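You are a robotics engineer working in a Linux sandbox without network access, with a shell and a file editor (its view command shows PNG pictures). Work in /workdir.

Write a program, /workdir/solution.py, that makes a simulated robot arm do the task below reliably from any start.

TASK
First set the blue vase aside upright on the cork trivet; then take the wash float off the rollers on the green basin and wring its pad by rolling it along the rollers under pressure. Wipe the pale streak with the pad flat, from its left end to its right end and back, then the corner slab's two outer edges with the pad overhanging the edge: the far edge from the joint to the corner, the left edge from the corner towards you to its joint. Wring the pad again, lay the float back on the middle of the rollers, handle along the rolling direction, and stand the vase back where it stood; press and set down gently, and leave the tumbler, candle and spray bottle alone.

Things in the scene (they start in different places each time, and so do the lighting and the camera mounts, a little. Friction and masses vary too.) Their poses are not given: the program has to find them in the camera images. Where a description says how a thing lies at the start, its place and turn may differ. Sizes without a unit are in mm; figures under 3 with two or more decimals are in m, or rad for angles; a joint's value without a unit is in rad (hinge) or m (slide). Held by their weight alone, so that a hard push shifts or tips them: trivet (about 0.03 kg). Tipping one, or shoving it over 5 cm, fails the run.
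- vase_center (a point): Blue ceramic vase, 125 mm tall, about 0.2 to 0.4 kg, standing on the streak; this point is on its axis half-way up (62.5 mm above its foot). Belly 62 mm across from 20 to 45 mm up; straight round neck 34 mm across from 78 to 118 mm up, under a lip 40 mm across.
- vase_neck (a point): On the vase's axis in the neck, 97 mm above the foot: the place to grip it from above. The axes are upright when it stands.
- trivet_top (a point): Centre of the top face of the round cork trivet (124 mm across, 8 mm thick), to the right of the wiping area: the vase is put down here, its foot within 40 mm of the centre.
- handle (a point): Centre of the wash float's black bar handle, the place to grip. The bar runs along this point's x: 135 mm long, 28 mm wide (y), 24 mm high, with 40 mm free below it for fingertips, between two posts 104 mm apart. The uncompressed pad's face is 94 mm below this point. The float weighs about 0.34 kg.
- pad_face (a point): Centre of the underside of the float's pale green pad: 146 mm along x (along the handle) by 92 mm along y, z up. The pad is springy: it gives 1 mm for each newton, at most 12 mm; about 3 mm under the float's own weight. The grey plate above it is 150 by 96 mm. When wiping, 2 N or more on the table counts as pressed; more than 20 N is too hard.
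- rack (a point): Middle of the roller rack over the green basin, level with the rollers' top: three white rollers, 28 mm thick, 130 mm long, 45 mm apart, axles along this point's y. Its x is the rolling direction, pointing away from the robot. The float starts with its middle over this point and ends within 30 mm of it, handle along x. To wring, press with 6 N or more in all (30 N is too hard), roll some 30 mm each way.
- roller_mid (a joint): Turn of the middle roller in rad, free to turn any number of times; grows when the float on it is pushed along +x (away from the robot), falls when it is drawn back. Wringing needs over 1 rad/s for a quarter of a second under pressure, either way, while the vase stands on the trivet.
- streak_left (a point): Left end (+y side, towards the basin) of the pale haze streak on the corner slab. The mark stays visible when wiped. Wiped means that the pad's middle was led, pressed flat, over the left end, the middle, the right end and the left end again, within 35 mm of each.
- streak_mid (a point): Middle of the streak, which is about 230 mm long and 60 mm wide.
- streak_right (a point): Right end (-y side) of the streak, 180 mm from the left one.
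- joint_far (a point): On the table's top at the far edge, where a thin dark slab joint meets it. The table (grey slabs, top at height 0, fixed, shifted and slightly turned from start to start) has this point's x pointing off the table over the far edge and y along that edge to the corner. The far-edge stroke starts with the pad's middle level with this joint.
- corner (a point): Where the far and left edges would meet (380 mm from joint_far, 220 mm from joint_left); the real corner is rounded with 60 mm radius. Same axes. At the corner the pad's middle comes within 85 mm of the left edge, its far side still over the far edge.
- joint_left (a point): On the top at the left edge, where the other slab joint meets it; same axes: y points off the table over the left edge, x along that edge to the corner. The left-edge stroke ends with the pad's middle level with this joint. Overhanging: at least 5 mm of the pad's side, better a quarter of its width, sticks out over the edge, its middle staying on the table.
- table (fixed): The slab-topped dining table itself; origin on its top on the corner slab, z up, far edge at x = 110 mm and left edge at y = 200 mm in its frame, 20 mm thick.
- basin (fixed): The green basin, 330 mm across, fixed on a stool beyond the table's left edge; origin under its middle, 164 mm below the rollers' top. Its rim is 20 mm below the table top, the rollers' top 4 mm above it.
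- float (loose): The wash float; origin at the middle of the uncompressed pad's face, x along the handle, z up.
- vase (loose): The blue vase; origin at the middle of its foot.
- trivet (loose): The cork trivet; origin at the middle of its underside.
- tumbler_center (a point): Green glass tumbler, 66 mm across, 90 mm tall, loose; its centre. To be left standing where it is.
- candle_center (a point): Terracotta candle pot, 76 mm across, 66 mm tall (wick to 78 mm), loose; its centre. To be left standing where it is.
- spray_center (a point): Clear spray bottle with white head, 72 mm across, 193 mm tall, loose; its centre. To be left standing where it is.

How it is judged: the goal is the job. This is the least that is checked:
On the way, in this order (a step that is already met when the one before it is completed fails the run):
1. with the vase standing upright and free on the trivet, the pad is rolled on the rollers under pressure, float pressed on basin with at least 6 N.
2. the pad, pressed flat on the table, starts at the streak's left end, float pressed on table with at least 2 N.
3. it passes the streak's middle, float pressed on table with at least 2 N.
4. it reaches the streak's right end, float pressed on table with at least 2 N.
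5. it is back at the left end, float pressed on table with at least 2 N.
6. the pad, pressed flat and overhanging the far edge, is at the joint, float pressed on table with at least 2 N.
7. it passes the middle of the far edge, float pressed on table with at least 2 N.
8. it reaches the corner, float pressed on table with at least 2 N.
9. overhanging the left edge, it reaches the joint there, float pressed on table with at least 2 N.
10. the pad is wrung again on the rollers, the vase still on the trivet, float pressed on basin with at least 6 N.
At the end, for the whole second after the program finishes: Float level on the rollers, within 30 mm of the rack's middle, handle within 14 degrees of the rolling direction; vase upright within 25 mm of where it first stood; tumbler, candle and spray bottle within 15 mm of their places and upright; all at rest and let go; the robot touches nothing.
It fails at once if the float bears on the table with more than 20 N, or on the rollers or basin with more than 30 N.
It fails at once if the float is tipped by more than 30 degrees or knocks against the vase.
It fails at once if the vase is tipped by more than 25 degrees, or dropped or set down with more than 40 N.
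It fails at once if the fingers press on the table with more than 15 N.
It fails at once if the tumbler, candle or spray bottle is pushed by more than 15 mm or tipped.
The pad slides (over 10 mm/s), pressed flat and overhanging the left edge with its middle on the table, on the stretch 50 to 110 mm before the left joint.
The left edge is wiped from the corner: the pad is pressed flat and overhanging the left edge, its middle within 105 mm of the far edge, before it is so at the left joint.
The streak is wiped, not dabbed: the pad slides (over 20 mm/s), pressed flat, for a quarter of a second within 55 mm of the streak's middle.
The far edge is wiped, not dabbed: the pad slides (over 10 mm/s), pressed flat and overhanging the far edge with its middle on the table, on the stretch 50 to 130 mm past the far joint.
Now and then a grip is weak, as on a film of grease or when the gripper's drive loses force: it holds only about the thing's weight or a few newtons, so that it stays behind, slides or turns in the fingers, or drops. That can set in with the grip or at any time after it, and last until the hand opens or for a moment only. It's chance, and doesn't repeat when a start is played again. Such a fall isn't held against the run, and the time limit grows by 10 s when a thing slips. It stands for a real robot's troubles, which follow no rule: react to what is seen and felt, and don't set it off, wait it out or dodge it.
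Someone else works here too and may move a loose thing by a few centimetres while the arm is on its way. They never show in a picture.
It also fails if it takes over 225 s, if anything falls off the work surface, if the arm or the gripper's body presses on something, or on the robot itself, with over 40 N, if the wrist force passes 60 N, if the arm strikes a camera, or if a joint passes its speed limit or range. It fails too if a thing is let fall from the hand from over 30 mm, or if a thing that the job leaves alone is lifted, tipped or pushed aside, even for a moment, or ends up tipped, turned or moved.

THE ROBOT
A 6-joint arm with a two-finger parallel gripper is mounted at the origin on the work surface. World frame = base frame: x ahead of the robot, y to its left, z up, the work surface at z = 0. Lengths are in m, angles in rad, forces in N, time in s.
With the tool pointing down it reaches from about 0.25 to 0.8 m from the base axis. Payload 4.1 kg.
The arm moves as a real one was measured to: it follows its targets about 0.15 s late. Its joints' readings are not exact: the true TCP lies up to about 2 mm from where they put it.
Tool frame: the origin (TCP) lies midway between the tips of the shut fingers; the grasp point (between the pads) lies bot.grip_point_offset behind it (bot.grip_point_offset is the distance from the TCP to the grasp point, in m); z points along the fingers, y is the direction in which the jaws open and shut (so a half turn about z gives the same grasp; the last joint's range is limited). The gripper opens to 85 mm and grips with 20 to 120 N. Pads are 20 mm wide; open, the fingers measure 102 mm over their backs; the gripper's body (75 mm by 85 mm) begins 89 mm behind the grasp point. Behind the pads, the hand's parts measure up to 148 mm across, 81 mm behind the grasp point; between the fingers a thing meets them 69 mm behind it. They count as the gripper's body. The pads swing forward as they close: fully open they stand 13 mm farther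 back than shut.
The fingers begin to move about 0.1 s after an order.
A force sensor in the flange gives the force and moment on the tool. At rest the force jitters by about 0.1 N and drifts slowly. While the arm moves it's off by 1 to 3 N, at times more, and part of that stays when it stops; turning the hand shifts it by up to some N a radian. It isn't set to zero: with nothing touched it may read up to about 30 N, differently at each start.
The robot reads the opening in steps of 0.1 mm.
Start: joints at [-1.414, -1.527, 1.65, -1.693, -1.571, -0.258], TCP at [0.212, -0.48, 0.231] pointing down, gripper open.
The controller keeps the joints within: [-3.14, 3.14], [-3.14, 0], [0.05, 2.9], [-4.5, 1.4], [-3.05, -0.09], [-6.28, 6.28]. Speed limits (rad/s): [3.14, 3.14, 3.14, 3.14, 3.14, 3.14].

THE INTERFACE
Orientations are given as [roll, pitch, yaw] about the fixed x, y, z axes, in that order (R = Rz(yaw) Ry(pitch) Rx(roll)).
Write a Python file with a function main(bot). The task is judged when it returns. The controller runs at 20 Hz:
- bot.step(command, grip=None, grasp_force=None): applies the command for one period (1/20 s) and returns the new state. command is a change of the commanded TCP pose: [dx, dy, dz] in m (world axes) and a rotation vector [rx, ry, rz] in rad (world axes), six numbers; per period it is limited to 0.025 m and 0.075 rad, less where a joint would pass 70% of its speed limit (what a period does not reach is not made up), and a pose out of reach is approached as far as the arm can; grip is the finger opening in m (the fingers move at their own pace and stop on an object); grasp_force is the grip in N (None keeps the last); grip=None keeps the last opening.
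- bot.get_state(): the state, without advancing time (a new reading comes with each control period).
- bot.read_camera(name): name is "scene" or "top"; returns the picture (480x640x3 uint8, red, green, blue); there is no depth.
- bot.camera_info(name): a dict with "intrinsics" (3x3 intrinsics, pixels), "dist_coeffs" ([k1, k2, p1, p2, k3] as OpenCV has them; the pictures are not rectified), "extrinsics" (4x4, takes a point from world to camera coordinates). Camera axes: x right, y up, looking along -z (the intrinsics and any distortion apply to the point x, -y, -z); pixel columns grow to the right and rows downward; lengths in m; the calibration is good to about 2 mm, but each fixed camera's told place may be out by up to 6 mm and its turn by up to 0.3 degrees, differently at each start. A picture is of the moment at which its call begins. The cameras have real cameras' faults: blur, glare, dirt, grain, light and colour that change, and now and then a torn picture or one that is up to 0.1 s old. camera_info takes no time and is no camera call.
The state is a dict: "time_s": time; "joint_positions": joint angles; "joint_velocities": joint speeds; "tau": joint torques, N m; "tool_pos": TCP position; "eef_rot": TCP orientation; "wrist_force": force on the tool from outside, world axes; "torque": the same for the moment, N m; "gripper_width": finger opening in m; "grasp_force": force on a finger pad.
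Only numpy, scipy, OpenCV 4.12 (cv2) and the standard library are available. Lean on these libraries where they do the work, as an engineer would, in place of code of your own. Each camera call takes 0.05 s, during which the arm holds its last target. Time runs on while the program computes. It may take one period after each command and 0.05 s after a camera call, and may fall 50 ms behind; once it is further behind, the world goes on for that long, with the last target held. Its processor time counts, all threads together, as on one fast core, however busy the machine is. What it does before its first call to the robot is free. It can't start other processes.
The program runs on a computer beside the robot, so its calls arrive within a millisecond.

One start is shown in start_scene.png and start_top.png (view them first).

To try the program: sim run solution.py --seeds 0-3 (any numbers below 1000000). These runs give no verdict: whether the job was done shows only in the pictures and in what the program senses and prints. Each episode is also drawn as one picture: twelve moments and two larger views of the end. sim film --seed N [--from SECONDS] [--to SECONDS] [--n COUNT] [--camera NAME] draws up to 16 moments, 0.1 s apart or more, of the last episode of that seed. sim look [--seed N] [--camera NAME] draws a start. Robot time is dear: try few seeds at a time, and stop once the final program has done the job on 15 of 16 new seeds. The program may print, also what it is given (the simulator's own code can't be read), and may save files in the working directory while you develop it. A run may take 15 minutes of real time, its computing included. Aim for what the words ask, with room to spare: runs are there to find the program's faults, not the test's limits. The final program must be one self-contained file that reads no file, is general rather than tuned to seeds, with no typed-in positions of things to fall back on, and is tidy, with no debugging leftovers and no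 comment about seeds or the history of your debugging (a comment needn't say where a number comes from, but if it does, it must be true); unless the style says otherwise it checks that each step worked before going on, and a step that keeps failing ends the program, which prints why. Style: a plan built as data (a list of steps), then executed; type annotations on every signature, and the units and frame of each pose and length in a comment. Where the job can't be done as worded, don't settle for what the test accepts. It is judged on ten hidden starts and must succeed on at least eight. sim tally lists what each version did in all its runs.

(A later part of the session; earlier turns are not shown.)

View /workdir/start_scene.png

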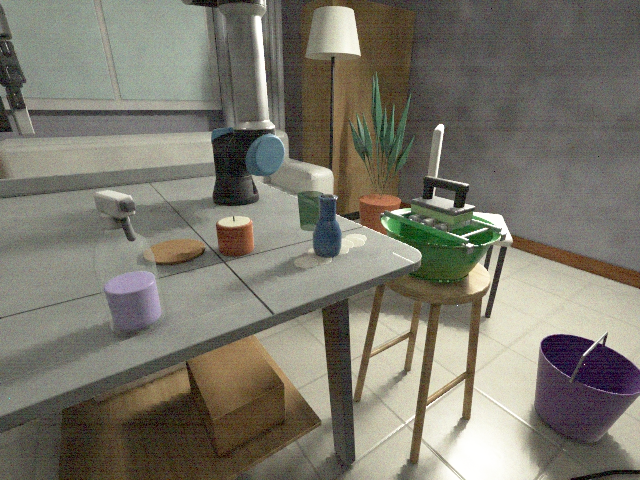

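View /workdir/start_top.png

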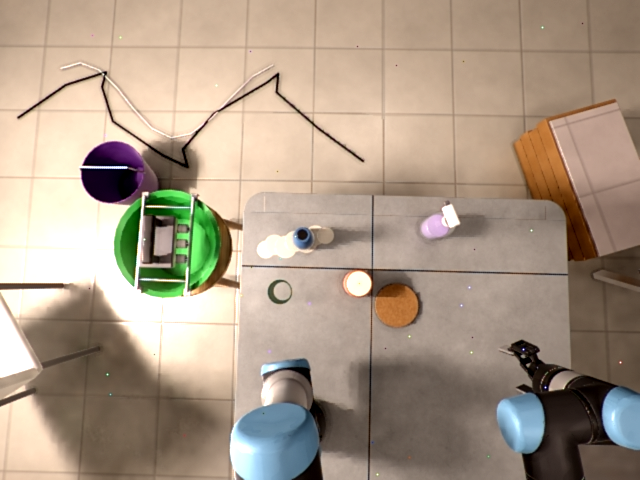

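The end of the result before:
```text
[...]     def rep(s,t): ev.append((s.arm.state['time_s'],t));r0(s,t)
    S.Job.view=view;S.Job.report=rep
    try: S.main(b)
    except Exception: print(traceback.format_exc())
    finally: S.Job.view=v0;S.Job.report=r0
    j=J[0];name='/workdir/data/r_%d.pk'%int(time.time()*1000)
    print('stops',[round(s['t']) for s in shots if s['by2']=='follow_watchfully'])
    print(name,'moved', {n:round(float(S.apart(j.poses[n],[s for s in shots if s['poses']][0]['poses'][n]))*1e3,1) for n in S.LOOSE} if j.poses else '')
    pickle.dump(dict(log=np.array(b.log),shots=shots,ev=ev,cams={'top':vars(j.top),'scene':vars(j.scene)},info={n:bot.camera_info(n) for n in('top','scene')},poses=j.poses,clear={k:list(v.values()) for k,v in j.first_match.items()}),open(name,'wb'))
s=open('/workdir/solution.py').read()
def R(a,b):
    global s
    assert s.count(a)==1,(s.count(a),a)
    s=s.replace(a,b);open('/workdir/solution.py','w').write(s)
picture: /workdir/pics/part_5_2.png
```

View /workdir/pics/part_5_2.png

```bash
cd /workdir && sed -n 266,276p solution.py; sed -n 774,824p solution.py; cat dev/plot.py; ls -t data/r_*.pk | head -2
```

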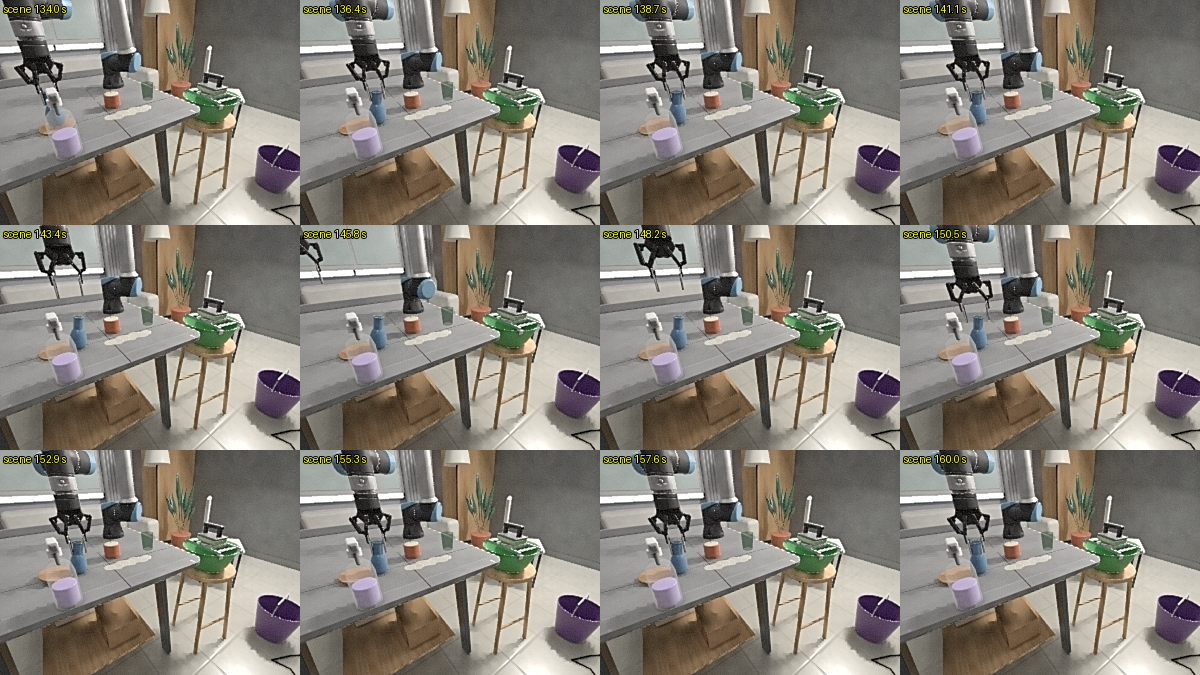

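```text
            score[tile] = view.match(outline, flat, 2.0).reshape(score[tile].shape)
        total = (ndimage.maximum_filter(scores, (1, slack, slack)) + 0.2 * scores).sum(0)
        for other in taken:
            total[apart(poses, other) < LEAST_APART] = -np.inf
        if total.max() > best_score:
            best_score, best_pose = total.max(), poses.reshape(-1, 4)[total.argmax()]
    return best_pose


def refine(views: Sequence[View], name: str, pose: Array) -> Array:
    """Climb from a nearby pose to the thing's best match, in ever smaller moves."""
        self.poses["streak"] = pose

    # -------------------------------------------------------------- holding

    def tcp_offset(self, name: str) -> Array:
        """TCP pose less the pose of the thing held [m]."""
        return (GRIPS[name].height - self.bot.grip_point_offset) * Z

    def held_pose(self) -> Array:
        """Pose of the thing in the hand, if it has not slipped."""
        return self.arm.target - self.tcp_offset(self.held)

    def hand_bulks(self, name: str, *more: Bulk) -> list[Bulk]:
        """The room that the hand takes on the vase or the float, in that thing's frame."""
        up = GRIPS[name].height
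        return [replace(bulk, bottom=bulk.bottom + up, top=bulk.top + up) for bulk in (*HAND, *more)]

    def bulks(self, name: str) -> list[Bulk]:
        """The room that a thing takes together with the hand on it, in the thing's frame."""
        return BULKS[name] + self.hand_bulks(name)

    def obstacles(self, *left_out: str) -> list[Obstacle]:
        """The round things that stand about."""
        return [(self.poses[name], bulk) for name in ROUND if name not in left_out
                for bulk in BULKS[name]]

    def with_free_fingers(self, pose: Array) -> Array:
        """A vase pose, turned so that the open hand has room. By choice the jaws close along the
        way between its home and the trivet: if it slips, it then stays upright between them."""
        way = self.vase_home - self.poses["trivet"]
        turns = span(np.pi / 2, np.pi / 24)
        poses = np.append(pose[:3], np.arctan2(way[1], way[0]) - np.pi / 2) + np.outer(turns, YAW)
        clearance = room(poses, self.hand_bulks("vase", OPEN_FINGERS), self.obstacles("vase"))
        return poses[(np.minimum(clearance, 0.025) - 0.008 * np.abs(turns)).argmax()]

    def grip_is_off(self) -> bool:
        """Whether the fingers feel that the thing is slipping or gone."""
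        state = self.arm.state
        return (abs(state["gripper_width"] - self.held_width) > 0.002
                or state["grasp_force"] < 0.7 * GRIPS[self.held].force)

    def check_grip(self) -> None:
        """Fail unless the thing is felt and seen to sit in the hand as it was gripped."""
        pose = self.held_pose()
        shifts = lattice(span(0.04, 0.002), [0], span(0.024, 0.001))  # [m], hand's frame
        scores = self.view(self.scene).scores(MODELS[self.held],
                                              np.insert(to_world(pose, shifts), 3, pose[3], -1))
        in_place = (np.abs(shifts) <= [0.008, 0, 0.003]).all(-1)
        if self.grip_is_off() or scores.max() > scores[in_place].max() + 0.05:
            raise StepFailed(f"the {self.held} has slipped")

import sys,glob,pickle,numpy as np,cv2
fs=sorted(glob.glob('/workdir/data/r_*'))
a=sys.argv[1];f=[x for x in fs if a in x][0] if len(a)>4 else fs[int(a)]
D=pickle.load(open(f,'rb'));L=D['log']
t0,t1=map(float,sys.argv[2:4]) if len(sys.argv)>3 else (0,L[-1,0])
L=L[(L[:,0]>=t0)&(L[:,0]<=t1)]
W=1800;rows=[]
for name,cols,k in(('xy',[1,2],1),('z mm',[3],1e3),('Fxy',[5,6],1),('Fz',[7],1),('width',[8],1e3),('grip',[9],1)):
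    im=np.full((200,W,3),255,np.uint8);Y=L[:,cols]*k
    if name=='z mm':Y=np.minimum(Y,135)
    lo,hi=Y.min(),Y.max()+1e-6
    X=lambda t:(60+(t-t0)/(t1-t0)*(W-70))
    st=10 if t1-t0>60 else 2 if t1-t0>20 else 1
    for t in np.arange(np.ceil(t0/st)*st,t1,st): cv2.line(im,(int(X(t)),0),(int(X(t)),200),(225,)*3);cv2.putText(im,'%g'%t,(int(X(t)),196),0,.35,(0,0,0))
    for v in np.linspace(lo,hi,5): y=int(185-(v-lo)/(hi-lo)*170);cv2.line(im,(60,y),(W,y),(225,)*3);cv2.putText(im,'%.2f'%v,(2,y),0,.4,(0,0,0))
    for t,_ in D['ev']: cv2.line(im,(int(X(t)),0),(int(X(t)),200),(0,180,0))
    for y,c in zip(Y.T,((200,0,0),(0,0,200))): cv2.polylines(im,[np.c_[X(L[:,0]),185-(y-lo)/(hi-lo)*170].astype(np.int32)],False,c)
    cv2.putText(im,name,(70,12),0,.5,(0,0,0));rows.append(im)
cv2.imwrite('/tmp/p.png',np.vstack(rows))
data/r_1799227669155.pk
data/r_1799227445216.pk
```

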